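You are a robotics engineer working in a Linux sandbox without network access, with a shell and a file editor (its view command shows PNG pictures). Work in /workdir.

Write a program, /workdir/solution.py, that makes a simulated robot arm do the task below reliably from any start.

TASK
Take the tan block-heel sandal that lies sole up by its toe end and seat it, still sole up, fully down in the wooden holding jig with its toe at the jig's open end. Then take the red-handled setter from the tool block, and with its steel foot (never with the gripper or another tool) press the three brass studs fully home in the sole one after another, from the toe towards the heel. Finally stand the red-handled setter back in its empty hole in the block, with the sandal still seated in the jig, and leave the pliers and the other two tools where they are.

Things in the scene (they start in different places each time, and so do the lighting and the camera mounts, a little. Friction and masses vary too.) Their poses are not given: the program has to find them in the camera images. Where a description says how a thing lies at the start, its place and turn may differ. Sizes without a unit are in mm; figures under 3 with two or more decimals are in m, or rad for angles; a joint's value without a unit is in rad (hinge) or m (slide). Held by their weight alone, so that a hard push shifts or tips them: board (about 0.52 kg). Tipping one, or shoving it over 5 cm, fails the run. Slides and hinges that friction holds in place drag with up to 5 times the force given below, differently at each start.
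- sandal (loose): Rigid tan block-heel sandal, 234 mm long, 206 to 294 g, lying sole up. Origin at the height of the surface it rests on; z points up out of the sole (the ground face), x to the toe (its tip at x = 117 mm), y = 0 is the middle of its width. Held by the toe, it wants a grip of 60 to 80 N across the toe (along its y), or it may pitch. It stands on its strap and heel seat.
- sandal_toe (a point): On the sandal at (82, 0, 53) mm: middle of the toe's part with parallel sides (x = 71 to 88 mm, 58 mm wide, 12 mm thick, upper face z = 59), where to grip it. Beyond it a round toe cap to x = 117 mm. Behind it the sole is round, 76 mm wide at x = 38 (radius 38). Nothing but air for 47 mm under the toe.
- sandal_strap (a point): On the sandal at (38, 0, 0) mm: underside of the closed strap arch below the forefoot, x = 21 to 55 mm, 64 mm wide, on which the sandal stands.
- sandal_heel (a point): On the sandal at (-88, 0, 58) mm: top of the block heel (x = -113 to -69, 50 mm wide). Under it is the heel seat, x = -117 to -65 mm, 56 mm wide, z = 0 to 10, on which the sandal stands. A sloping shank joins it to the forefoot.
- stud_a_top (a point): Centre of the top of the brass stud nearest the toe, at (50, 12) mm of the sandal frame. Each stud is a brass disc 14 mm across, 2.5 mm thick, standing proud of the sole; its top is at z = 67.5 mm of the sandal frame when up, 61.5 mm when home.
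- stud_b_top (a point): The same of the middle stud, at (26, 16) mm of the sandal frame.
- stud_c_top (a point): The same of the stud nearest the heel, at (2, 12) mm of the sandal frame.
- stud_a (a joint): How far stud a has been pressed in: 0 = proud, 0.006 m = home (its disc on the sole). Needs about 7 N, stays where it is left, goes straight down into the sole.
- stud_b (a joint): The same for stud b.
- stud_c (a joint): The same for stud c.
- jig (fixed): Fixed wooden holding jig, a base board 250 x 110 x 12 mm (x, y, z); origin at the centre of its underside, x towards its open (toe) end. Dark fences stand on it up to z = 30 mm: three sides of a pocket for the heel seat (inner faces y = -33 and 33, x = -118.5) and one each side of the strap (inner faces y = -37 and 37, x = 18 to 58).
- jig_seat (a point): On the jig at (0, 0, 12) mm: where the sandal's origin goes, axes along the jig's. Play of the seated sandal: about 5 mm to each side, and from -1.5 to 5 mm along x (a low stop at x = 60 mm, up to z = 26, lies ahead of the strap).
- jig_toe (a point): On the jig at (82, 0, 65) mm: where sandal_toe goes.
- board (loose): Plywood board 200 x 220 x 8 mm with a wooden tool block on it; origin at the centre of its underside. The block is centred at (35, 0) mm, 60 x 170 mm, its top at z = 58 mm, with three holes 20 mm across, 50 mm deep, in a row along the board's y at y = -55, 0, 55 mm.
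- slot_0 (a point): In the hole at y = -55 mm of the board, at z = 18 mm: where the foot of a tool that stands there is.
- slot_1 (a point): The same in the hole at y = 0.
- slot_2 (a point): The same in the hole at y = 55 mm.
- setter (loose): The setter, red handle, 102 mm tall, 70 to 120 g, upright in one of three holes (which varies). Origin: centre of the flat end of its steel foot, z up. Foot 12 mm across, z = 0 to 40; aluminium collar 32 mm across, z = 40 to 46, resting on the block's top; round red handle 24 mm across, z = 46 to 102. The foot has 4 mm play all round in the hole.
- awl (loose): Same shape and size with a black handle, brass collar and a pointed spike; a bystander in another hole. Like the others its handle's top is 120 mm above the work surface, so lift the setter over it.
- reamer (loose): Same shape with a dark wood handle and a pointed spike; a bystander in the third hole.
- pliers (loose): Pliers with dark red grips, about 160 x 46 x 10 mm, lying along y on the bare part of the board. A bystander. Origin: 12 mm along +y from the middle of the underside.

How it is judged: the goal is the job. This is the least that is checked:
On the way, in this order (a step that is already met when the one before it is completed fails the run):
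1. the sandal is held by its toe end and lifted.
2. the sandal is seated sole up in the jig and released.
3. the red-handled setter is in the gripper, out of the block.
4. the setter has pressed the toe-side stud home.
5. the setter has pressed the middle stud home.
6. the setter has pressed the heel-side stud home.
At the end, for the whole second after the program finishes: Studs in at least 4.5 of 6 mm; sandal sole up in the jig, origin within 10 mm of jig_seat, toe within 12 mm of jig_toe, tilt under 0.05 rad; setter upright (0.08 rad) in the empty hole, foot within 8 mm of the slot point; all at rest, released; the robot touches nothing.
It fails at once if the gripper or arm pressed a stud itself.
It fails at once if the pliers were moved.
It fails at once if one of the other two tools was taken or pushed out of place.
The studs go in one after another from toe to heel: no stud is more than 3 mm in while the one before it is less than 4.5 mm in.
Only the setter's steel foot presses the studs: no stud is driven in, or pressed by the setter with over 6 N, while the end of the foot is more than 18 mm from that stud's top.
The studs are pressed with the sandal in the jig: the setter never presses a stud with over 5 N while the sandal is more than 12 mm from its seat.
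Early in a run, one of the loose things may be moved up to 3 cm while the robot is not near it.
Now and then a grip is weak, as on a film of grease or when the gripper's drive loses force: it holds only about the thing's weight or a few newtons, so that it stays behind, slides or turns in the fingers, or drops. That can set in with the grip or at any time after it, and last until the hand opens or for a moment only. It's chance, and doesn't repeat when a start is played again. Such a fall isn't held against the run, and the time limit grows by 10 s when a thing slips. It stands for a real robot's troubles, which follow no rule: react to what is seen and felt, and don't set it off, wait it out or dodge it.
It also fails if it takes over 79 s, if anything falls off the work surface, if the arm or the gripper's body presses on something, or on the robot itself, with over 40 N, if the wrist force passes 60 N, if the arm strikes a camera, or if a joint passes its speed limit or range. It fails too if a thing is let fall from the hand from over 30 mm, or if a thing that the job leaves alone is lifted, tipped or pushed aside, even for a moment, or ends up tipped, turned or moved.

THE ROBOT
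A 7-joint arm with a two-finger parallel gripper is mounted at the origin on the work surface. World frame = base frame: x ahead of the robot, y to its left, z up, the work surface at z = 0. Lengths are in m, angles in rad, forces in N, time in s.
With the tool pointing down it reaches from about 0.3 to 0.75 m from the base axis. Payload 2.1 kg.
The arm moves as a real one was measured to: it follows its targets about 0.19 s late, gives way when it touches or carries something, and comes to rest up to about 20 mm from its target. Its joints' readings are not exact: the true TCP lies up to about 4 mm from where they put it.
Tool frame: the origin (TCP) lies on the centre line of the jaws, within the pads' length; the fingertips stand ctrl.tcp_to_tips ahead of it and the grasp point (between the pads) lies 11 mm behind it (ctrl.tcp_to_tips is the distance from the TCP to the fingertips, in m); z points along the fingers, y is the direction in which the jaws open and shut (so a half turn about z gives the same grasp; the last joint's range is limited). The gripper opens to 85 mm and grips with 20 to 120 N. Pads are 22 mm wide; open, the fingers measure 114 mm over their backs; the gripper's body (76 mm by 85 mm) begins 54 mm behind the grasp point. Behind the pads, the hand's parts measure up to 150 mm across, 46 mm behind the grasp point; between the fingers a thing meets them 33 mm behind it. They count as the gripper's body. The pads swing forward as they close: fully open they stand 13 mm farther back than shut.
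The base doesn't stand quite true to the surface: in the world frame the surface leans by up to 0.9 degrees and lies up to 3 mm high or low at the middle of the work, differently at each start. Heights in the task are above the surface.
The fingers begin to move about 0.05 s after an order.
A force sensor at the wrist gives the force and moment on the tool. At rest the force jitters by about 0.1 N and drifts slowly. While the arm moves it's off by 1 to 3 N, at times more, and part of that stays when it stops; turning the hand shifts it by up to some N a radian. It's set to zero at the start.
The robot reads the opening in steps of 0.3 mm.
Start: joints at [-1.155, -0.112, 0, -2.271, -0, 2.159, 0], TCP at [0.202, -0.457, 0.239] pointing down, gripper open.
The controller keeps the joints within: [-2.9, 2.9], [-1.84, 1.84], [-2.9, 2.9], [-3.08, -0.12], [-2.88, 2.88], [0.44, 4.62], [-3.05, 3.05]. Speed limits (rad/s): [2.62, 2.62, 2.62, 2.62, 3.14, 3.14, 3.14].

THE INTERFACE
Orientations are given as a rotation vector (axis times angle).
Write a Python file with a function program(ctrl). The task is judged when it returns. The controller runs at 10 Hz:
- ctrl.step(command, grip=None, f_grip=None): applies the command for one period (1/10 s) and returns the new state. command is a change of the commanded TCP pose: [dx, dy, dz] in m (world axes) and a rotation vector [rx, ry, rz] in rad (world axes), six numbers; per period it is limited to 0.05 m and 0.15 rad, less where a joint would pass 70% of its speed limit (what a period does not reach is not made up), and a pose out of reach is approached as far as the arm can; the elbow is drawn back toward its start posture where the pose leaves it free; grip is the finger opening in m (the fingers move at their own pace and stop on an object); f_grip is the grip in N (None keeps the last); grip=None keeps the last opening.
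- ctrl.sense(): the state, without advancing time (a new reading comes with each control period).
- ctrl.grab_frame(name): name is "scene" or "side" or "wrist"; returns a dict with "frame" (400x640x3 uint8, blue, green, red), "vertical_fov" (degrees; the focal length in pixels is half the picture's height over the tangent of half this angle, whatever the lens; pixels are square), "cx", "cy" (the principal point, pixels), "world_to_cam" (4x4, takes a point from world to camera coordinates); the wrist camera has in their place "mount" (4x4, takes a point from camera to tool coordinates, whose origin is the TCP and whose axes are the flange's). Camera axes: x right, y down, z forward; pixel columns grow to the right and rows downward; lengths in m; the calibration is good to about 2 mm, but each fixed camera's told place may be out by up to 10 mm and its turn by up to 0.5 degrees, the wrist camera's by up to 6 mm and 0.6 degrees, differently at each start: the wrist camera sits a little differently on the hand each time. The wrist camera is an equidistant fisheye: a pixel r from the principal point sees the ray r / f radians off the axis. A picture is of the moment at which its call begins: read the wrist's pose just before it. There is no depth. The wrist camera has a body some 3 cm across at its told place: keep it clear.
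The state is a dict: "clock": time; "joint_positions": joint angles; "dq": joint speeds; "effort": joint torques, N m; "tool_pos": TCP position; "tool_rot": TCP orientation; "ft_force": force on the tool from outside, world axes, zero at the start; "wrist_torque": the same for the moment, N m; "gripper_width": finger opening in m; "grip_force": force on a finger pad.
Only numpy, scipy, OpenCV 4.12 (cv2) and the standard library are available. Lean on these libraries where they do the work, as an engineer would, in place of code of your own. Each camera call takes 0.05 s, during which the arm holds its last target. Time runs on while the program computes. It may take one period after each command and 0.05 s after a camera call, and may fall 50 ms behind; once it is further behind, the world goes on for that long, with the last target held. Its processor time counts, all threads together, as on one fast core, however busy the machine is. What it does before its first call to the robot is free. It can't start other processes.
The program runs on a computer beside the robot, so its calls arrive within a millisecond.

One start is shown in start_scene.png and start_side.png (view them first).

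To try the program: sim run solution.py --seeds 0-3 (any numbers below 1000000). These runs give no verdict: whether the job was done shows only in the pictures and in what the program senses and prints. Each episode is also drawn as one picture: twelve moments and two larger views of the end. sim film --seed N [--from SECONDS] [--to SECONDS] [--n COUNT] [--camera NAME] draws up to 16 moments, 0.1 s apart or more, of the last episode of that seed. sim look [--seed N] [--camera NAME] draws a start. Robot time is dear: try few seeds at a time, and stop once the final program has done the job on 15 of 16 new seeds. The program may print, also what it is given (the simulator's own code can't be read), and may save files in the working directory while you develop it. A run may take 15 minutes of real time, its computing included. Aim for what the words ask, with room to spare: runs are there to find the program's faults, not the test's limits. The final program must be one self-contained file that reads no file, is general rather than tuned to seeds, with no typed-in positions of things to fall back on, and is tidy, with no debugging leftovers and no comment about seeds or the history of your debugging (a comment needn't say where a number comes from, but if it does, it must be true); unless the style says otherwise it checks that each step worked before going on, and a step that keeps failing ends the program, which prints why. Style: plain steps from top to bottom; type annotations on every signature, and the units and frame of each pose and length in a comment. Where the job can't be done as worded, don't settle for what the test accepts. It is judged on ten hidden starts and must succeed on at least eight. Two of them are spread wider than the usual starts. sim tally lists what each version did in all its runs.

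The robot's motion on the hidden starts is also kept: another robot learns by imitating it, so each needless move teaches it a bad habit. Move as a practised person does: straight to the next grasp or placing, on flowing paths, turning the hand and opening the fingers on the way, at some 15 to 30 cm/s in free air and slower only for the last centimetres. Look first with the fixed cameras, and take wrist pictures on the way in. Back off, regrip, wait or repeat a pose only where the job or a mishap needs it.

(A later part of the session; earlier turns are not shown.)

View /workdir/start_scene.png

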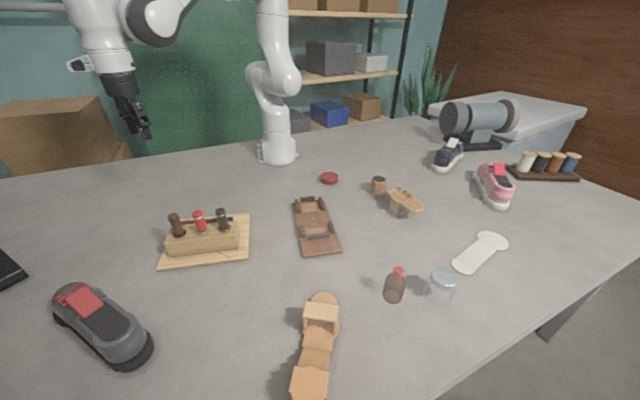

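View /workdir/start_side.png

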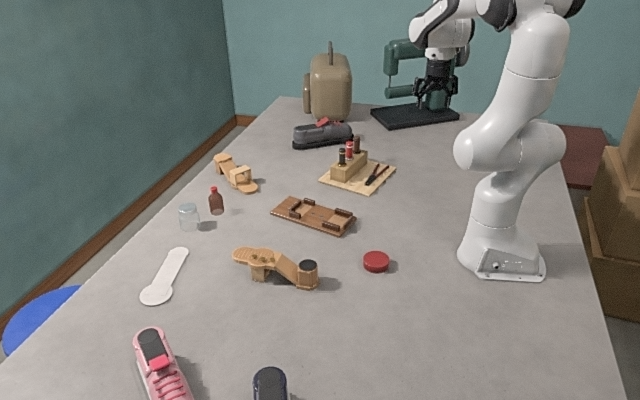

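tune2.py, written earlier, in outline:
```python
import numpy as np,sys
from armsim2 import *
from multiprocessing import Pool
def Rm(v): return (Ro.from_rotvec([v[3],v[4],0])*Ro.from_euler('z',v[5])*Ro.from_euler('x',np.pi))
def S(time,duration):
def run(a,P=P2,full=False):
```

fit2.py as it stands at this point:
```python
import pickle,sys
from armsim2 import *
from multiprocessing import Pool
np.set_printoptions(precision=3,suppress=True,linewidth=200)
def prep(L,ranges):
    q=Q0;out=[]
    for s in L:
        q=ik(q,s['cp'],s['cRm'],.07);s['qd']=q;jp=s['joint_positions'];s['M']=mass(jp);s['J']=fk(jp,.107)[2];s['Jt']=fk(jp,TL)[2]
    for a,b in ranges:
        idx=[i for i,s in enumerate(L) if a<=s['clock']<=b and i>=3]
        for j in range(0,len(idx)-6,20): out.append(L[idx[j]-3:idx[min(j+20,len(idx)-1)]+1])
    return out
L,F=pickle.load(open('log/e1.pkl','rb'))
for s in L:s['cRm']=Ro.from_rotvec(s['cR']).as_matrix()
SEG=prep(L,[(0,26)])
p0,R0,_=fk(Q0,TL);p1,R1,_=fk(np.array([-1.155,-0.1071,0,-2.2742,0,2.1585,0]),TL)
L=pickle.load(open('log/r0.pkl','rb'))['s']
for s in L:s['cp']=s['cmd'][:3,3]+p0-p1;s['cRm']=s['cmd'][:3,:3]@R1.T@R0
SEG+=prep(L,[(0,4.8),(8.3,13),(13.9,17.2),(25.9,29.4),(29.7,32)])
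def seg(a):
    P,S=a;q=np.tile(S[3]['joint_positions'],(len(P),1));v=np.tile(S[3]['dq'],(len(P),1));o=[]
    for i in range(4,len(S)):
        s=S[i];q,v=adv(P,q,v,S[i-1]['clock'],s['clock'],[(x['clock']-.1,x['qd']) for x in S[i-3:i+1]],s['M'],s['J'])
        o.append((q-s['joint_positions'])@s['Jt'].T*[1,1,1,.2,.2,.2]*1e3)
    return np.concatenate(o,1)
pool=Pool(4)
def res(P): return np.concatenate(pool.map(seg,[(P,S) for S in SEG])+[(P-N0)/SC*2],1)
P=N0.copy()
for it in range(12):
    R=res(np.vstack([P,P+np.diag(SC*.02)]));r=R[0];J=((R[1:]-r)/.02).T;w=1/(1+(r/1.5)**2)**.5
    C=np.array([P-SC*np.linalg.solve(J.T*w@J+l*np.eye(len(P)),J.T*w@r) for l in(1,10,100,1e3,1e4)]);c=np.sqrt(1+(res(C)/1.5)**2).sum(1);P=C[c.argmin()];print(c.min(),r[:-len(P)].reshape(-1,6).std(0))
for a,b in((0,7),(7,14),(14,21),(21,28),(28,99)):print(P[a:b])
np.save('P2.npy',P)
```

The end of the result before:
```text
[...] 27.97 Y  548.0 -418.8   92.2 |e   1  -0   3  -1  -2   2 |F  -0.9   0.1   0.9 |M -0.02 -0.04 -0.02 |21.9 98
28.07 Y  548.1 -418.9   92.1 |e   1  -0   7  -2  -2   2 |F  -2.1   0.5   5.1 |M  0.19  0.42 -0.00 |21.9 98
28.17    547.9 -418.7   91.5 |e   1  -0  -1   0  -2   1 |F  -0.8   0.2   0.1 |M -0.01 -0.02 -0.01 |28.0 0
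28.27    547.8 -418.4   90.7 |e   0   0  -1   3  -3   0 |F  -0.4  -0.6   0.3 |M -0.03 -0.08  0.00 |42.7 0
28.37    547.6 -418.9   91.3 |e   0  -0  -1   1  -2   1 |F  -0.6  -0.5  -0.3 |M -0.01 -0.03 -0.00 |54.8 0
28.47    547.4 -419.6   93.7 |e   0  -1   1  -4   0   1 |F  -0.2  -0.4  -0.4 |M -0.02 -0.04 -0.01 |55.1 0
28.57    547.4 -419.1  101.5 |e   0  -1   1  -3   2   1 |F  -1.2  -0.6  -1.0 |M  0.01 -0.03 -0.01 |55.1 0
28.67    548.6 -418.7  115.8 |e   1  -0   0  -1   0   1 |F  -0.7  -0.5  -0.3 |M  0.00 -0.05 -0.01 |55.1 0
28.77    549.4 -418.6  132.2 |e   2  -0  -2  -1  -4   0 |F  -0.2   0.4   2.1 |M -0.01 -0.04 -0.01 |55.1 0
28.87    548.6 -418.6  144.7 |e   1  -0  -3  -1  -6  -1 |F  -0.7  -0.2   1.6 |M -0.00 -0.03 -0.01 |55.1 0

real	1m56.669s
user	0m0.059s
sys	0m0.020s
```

```bash
cd /workdir; python3 show.py 1 s 8.2 14.2;  python3 show.py 1 pb 0 99 3,4,12,20,21,22,25,31,34,37,44,45
```

View /workdir/pics/z.png

```text
 8.27    657.7   -5.9  100.7 |e  -3   5   2   0  -2   1 |F  -0.2   2.1  -2.3 |M -0.02 -0.19  0.01 |56.2 83
 8.42    666.5  -47.5  100.6 |e   0  -1   2   0  -3  -5 |F   1.4   0.0  -1.0 |M -0.26 -0.27  0.04 |56.2 83
 8.52    669.9  -70.6   99.0 |e  -0   2   0   0  -2   1 |F  -0.0   0.9  -2.6 |M -0.20 -0.23  0.03 |56.2 83
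 8.62    672.5  -90.1   97.4 |e  -1   5  -1   1  -0   2 |F   0.9   1.6  -3.7 |M -0.18 -0.20  0.04 |56.2 83
 8.77    676.5 -113.1   94.3 |e   0   2  -2   1  -1  -3 |F   1.3   0.1  -2.6 |M -0.26 -0.23  0.05 |56.2 83
 8.87    678.6 -121.4   91.4 |e   1   1  -0  -0  -2  -1 |F   0.2  -0.4  -2.6 |M -0.27 -0.23  0.03 |56.2 83
 9.02    680.8 -123.3   89.0 |e   2  -1   0  -1  -3  -1 |F   0.8   0.8  -3.1 |M -0.13 -0.24  0.01 |56.2 83
 9.12 Y  681.0 -122.9   88.8 |e   1  -2   0  -1  -3  -3 |F   0.5   0.8  -2.7 |M -0.14 -0.19  0.02 |56.2 83
 9.22 Y  680.9 -123.0   88.7 |e   2  -1  -0  -1  -2  -1 |F   0.9   1.0  -2.0 |M -0.14 -0.22  0.01 |56.2 83
 9.32 Y  680.1 -123.0   88.0 |e   2   1  -0  -0  -1  -0 |F   0.6   1.4  -2.5 |M -0.14 -0.22  0.02 |56.2 83
 9.42 Y  678.9 -122.9   86.7 |e   1   1   0   0   2  -0 |F   0.4   1.3  -2.7 |M -0.14 -0.21  0.03 |56.2 83
 9.52 Y  678.1 -123.2   84.5 |e  -0   1   1   2   3  -2 |F   0.4   1.3  -2.0 |M -0.14 -0.22  0.02 |56.2 83
 9.62 Y  678.2 -123.5   80.8 |e  -0   0   1   4   2  -3 |F   0.3   1.1  -1.9 |M -0.16 -0.22  0.03 |56.2 83
 9.72 Y  678.2 -123.5   76.0 |e   0   0   1   5   2  -3 |F   0.6   1.0  -2.1 |M -0.16 -0.22  0.02 |56.2 83
 9.82 Y  678.1 -123.5   70.7 |e  -0   0   1   4   3  -2 |F   1.2   0.9  -1.9 |M -0.14 -0.23  0.02 |56.2 83
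 9.92 Y  678.2 -123.7   65.6 |e   0   0   1   0   3   1 |F   0.5   1.1  -2.4 |M -0.16 -0.23  0.03 |56.2 83
10.02 Y  678.4 -123.4   60.7 |e   0   1   1   0   2   2 |F   0.7   1.5  -2.7 |M -0.14 -0.23  0.03 |56.2 83
10.12 Y  678.4 -122.9   56.0 |e   0   1   1   3   2   1 |F   1.0   0.9  -2.2 |M -0.17 -0.28  0.04 |56.2 83
10.22 Y  678.5 -123.3   52.4 |e   0   1   1   4   0  -0 |F   1.0   0.4  -2.5 |M -0.14 -0.23  0.02 |56.2 83
10.32 Y  679.0 -123.6   51.8 |e   1   0   3   4  -1   1 |F   0.0   1.8   0.9 |M  0.17  0.16 -0.03 |56.2 83
10.42 Y  678.9 -123.3   51.8 |e   1   1   5   1  -1   5 |F  -0.5   2.1   0.5 |M  0.15  0.26 -0.02 |56.2 83
10.52 Y  678.9 -123.2   51.7 |e   1   1   5  -1  -0   6 |F   0.1   2.0   1.1 |M  0.09  0.18 -0.01 |56.2 83
10.62 Y  678.9 -123.2   51.7 |e   1   1   5  -1  -0   4 |F   0.6   1.9   1.0 |M  0.06  0.10 -0.01 |56.2 83
10.72    678.7 -123.4   51.5 |e   0   0  -0   1  -0   2 |F   0.3   1.1   0.2 |M  0.03  0.06  0.02 |62.0 0
10.82    678.6 -124.0   51.6 |e   0  -0  -0   3  -0   1 |F   0.8   1.3  -0.0 |M -0.01  0.00  0.03 |75.9 0
10.92    678.7 -124.9   52.3 |e   0  -1   1   2  -1   1 |F   1.0   1.1  -0.1 |M -0.01  0.01  0.03 |85.0 0
11.02    679.2 -125.4   53.9 |e   1  -2   2  -2  -3   4 |F   0.8   1.0  -0.3 |M -0.01  0.00  0.03 |85.0 0
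11.12    679.2 -124.9   58.1 |e   1  -1   3  -3  -2   3 |F   0.9   1.0  -0.7 |M -0.00  0.01  0.02 |85.0 0
11.22    678.6 -123.8   66.5 |e   0   0   3  -1   0   1 |F   0.6   1.5  -0.7 |M  0.02  0.01  0.02 |85.0 0
11.32    678.4 -123.3   80.3 |e   0   1   2   0   0   1 |F   0.7   3.4  -0.4 |M  0.01 -0.00  0.03 |85.0 0
11.42    677.7 -123.8   99.0 |e  -1   0   1  -2   0   3 |F   1.6   1.4  -2.0 |M  0.00  0.02  0.02 |85.0 0
11.52    677.4 -124.3  121.5 |e  -1  -0  -0  -3   1   3 |F   0.9   0.0  -0.6 |M -0.01  0.02  0.02 |85.0 0
11.67    678.3 -123.8  154.2 |e   0   0   3  -1  -3   0 |F  -0.1   0.1   0.9 |M  0.01 -0.00  0.01 |79.5 0
11.77    677.7 -124.4  168.6 |e  -0   0  -1   0  -5  -3 |F   1.0   1.7   1.0 |M  0.06 -0.00  0.02 |65.9 0
11.87    675.3 -128.9  178.2 |e  -1  -1  -3   2  -2  -6 |F   0.4   2.0   1.1 |M  0.08 -0.00  0.02 |55.1 0
11.97    671.7 -138.8  185.2 |e  -1  -2  -3   3  -2  -8 |F   1.7   0.3   0.2 |M  0.07  0.01  0.02 |55.1 0
12.07    667.5 -153.8  190.0 |e   1  -3   0   1  -6  -5 |F   1.6   2.0  -0.4 |M  0.03 -0.02  0.02 |55.1 0
12.17    659.6 -171.8  191.9 |e   1  -2   2  -3  -3  -1 |F   0.7   2.2  -0.5 |M  0.02 -0.02  0.02 |55.1 0
12.27    649.8 -190.6  191.8 |e  -0   0   2  -1   3   3 |F   0.7   2.1  -0.7 |M  0.01 -0.00  0.02 |55.1 0
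12.37    640.3 -210.8  191.1 |e  -0   2   1   0   6   3 |F   0.2   0.1  -0.5 |M  0.02 -0.00  0.01 |55.1 0
12.47    631.5 -233.0  190.7 |e  -0   2   1  -0   5   3 |F  -0.3   1.0   0.8 |M -0.01 -0.02  0.01 |55.1 0
12.57    622.1 -255.5  190.6 |e  -0   1   1  -0   6   2 |F   0.5   0.5   0.9 |M -0.03 -0.02  0.01 |55.1 0
12.67    612.4 -277.4  190.8 |e  -1   1   1   0   6   2 |F   0.8  -0.4   1.7 |M -0.03 -0.02  0.01 |55.1 0
12.82    598.5 -307.1  191.7 |e  -3  -1   2   1   5  -7 |F   0.2  -0.8   0.3 |M -0.09  0.01  0.01 |55.1 0
12.92    590.8 -322.4  191.9 |e  -2   5   2   3   4  14 |F   0.9   0.8   1.4 |M  0.03 -0.03 -0.01 |55.1 0
13.02    583.5 -341.6  191.7 |e   0   8   2   2   2   9 |F  -1.3  -0.0   0.4 |M  0.04 -0.02 -0.02 |55.1 0
13.17    572.8 -376.9  190.5 |e   1  -1   1  -5  -3 -10 |F  -0.9  -0.1   1.6 |M -0.14  0.01 -0.00 |55.1 0
13.27    566.6 -393.2  187.8 |e   2  -1  -1  -5  -3   8 |F   0.1   0.0   0.4 |M -0.11 -0.01 -0.00 |55.1 0
13.37    560.4 -403.2  183.0 |e   1   2  -2  -1   1   5 |F  -0.7  -0.1   0.8 |M -0.10 -0.04 -0.01 |55.1 0
13.52    552.6 -413.0  172.9 |e  -1   1  -2   3   9  -6 |F  -1.1  -0.5  -0.4 |M -0.06 -0.00 -0.01 |55.1 0
13.62    550.0 -418.1  165.6 |e   0  -0   2   1   7  -4 |F  -1.5  -0.7   0.4 |M -0.05 -0.03 -0.01 |55.1 0
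13.72    548.3 -421.3  155.0 |e   1  -1   4   0   4  -5 |F  -1.5  -0.6  -0.0 |M -0.06 -0.03 -0.01 |55.1 0
13.87    545.7 -421.3  133.9 |e   0   0  -0   6   4  -5 |F  -0.7  -0.3  -1.0 |M -0.03 -0.01 -0.01 |55.1 0
13.97    545.7 -420.5  122.9 |e   0   1  -0   8   3  -3 |F  -1.3   0.6  -0.3 |M -0.03 -0.02 -0.02 |55.1 0
14.07    546.5 -420.7  114.7 |e   1   0   1   5   1   1 |F  -1.2  -0.6   0.1 |M -0.02 -0.05 -0.02 |55.1 0
```

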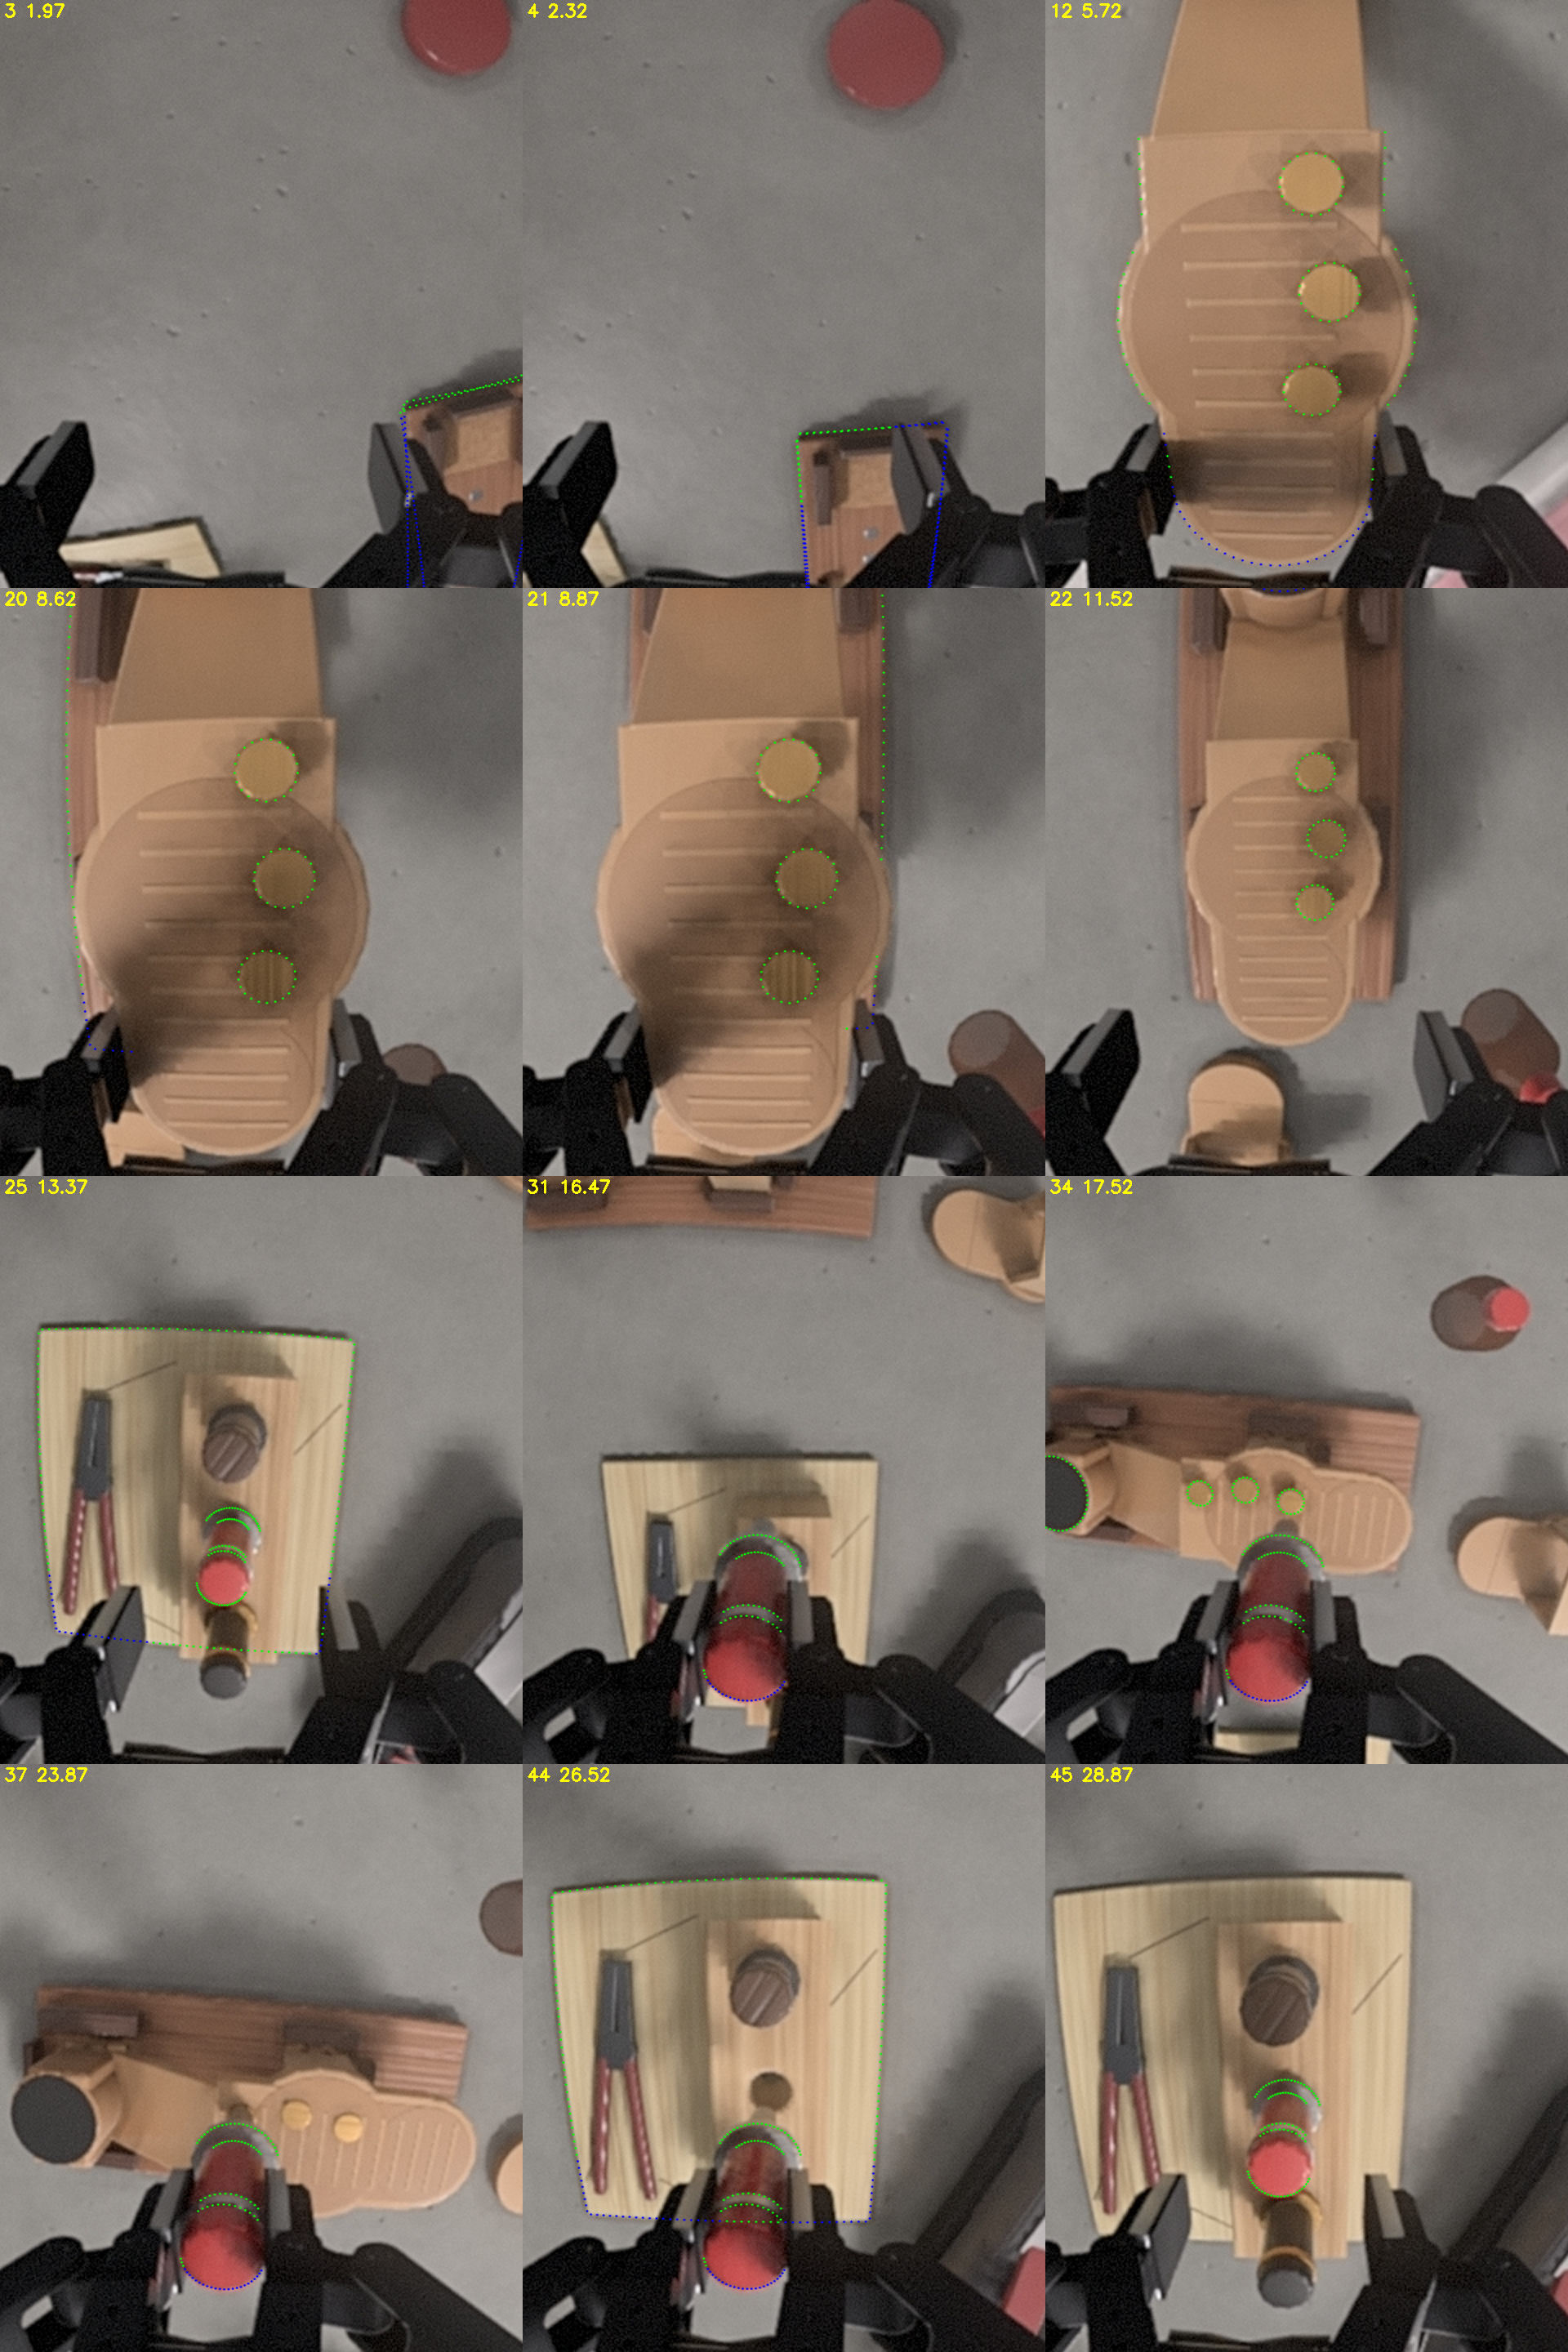

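```bash
cd /workdir; python3 - <<'E'
s=open('fit2.py').read()
s=s.replace("SEG=prep(L,[(0,26)])","SEG=[]").replace("log/r0.pkl","log/r1.pkl").replace("[(0,4.8),(8.3,13),(13.9,17.2),(25.9,29.4),(29.7,32)]","[(0,5.6),(10.7,14.85),(15.6,18.2),(24.2,27.8)]").replace("P2.npy","P3.npy").replace("range(12)","range(5)")
open('fit3.py','w').write(s)
E
OMP_NUM_THREADS=1 python3 fit3.py; cat > t3.py <<'E'
import tune2 as T
from tune2 import *
P3=np.load('P3.npy')
T.st[:]=[(a,b,np.array(c)) for a,b,c in [(.2,2.,[.35,.04,-.06,0,0,-.8]),(1.9,1.2,[0,0,-.08,0,0,0]),(2,.5,[.002,.001,0,.01,0,0]),(5,2.,[.05,.6,0,0,0,1.8]),(6.6,1.2,[0,0,-.05,0,0,0]),(6.9,.5,[-.003,.001,0,0,.01,0]),(10,2.,[-.15,-.2,0,0,0,0]),(11.8,1,[0,0,.05,0,0,0]),(14,.6,[.024,0,0,0,0,0]),(16,2,[.2,0,0,0,0,0])]]
T.looks[:]=[12,15,18,21,58,61,64,67,70,110,113,116,119,140]
def ev(a):
    o=[]
    for P in(P2,P3,Pa,Pb):
        t,E=run(a,P,True);t=np.array(t);m=sum((t>x)&(t<y) for x,y in((2.6,4.2),(7.3,8.8),(12.3,13.6),(14.5,15.5),(18,19)))>0
        o.append([np.sqrt((E[m,:3]**2).sum(1).mean()),np.abs(E[m,:3]).max(),np.abs(np.diff(E[m,:3],axis=0)).mean()*3,np.abs(E[m,3:]).mean()])
    return a,np.mean(o,0),np.max(o,0)
A=[(kp,ki,kv,.17,1.4,1.*ff,1.03,ke,.018,.55,0) for kp,ki in((.35,.23),(.2,.17)) for kv in(.07,.03) for ke in(4,2.5,1) for ff in (.8,)]
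np.set_printoptions(precision=2)
for r in Pool(4).map(ev,A):print(*r)
E
OMP_NUM_THREADS=1 python3 t3.py
```

```text
1030.5119718804785 [ 4.011 10.525  4.962  0.834  0.782  4.239]
952.85773161075 [1.064 1.66  2.343 0.487 0.533 0.609]
947.6916672718136 [0.706 0.9   2.093 0.562 0.504 0.372]
946.5470226481103 [0.683 0.859 2.123 0.603 0.503 0.366]
946.3872452895534 [0.675 0.845 2.144 0.623 0.494 0.37 ]
[0.734 0.833 0.447 0.746 0.599 0.463 0.354]
[ 0.051 -2.048 -0.114  1.337  0.085  0.446 -0.01 ]
[40.853 30.371 52.946 21.68  30.361 19.288  9.759]
[6.558 8.31  5.545 4.313 3.119 2.218 1.258]
[295.754  13.472  27.103   1.903   0.281   0.081   0.699   0.053   0.114]
(0.35, 0.23, 0.07, 0.17, 1.4, 0.8, 1.03, 4, 0.018, 0.55, 0) [1.51 3.27 1.02 1.62] [1.69 3.86 1.38 1.97]
(0.35, 0.23, 0.07, 0.17, 1.4, 0.8, 1.03, 2.5, 0.018, 0.55, 0) [1.52 3.15 0.93 1.74] [1.8  3.66 1.23 2.17]
(0.35, 0.23, 0.07, 0.17, 1.4, 0.8, 1.03, 1, 0.018, 0.55, 0) [1.62 3.41 0.77 2.01] [2.08 4.05 1.   2.52]
(0.35, 0.23, 0.03, 0.17, 1.4, 0.8, 1.03, 4, 0.018, 0.55, 0) [1.69 3.37 1.21 1.69] [1.94 3.48 1.78 1.84]
(0.35, 0.23, 0.03, 0.17, 1.4, 0.8, 1.03, 2.5, 0.018, 0.55, 0) [1.68 3.48 1.07 1.8 ] [1.88 3.6  1.52 1.99]
(0.35, 0.23, 0.03, 0.17, 1.4, 0.8, 1.03, 1, 0.018, 0.55, 0) [1.77 3.88 0.9  2.04] [2.06 4.34 1.27 2.37]
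(0.2, 0.17, 0.07, 0.17, 1.4, 0.8, 1.03, 4, 0.018, 0.55, 0) [1.63 3.41 0.91 1.78] [2.19 4.74 1.18 2.4 ]
(0.2, 0.17, 0.07, 0.17, 1.4, 0.8, 1.03, 2.5, 0.018, 0.55, 0) [1.69 3.35 0.83 1.96] [2.35 5.03 1.04 2.71]
(0.2, 0.17, 0.07, 0.17, 1.4, 0.8, 1.03, 1, 0.018, 0.55, 0) [1.91 3.63 0.71 2.45] [2.77 5.42 0.85 3.33]
(0.2, 0.17, 0.03, 0.17, 1.4, 0.8, 1.03, 4, 0.018, 0.55, 0) [1.66 3.15 0.95 1.75] [2.01 4.15 1.38 2.22]
(0.2, 0.17, 0.03, 0.17, 1.4, 0.8, 1.03, 2.5, 0.018, 0.55, 0) [1.73 3.27 0.86 1.93] [2.18 4.26 1.18 2.52]
(0.2, 0.17, 0.03, 0.17, 1.4, 0.8, 1.03, 1, 0.018, 0.55, 0) [1.98 3.76 0.77 2.4 ] [2.58 5.05 0.99 3.12]
```

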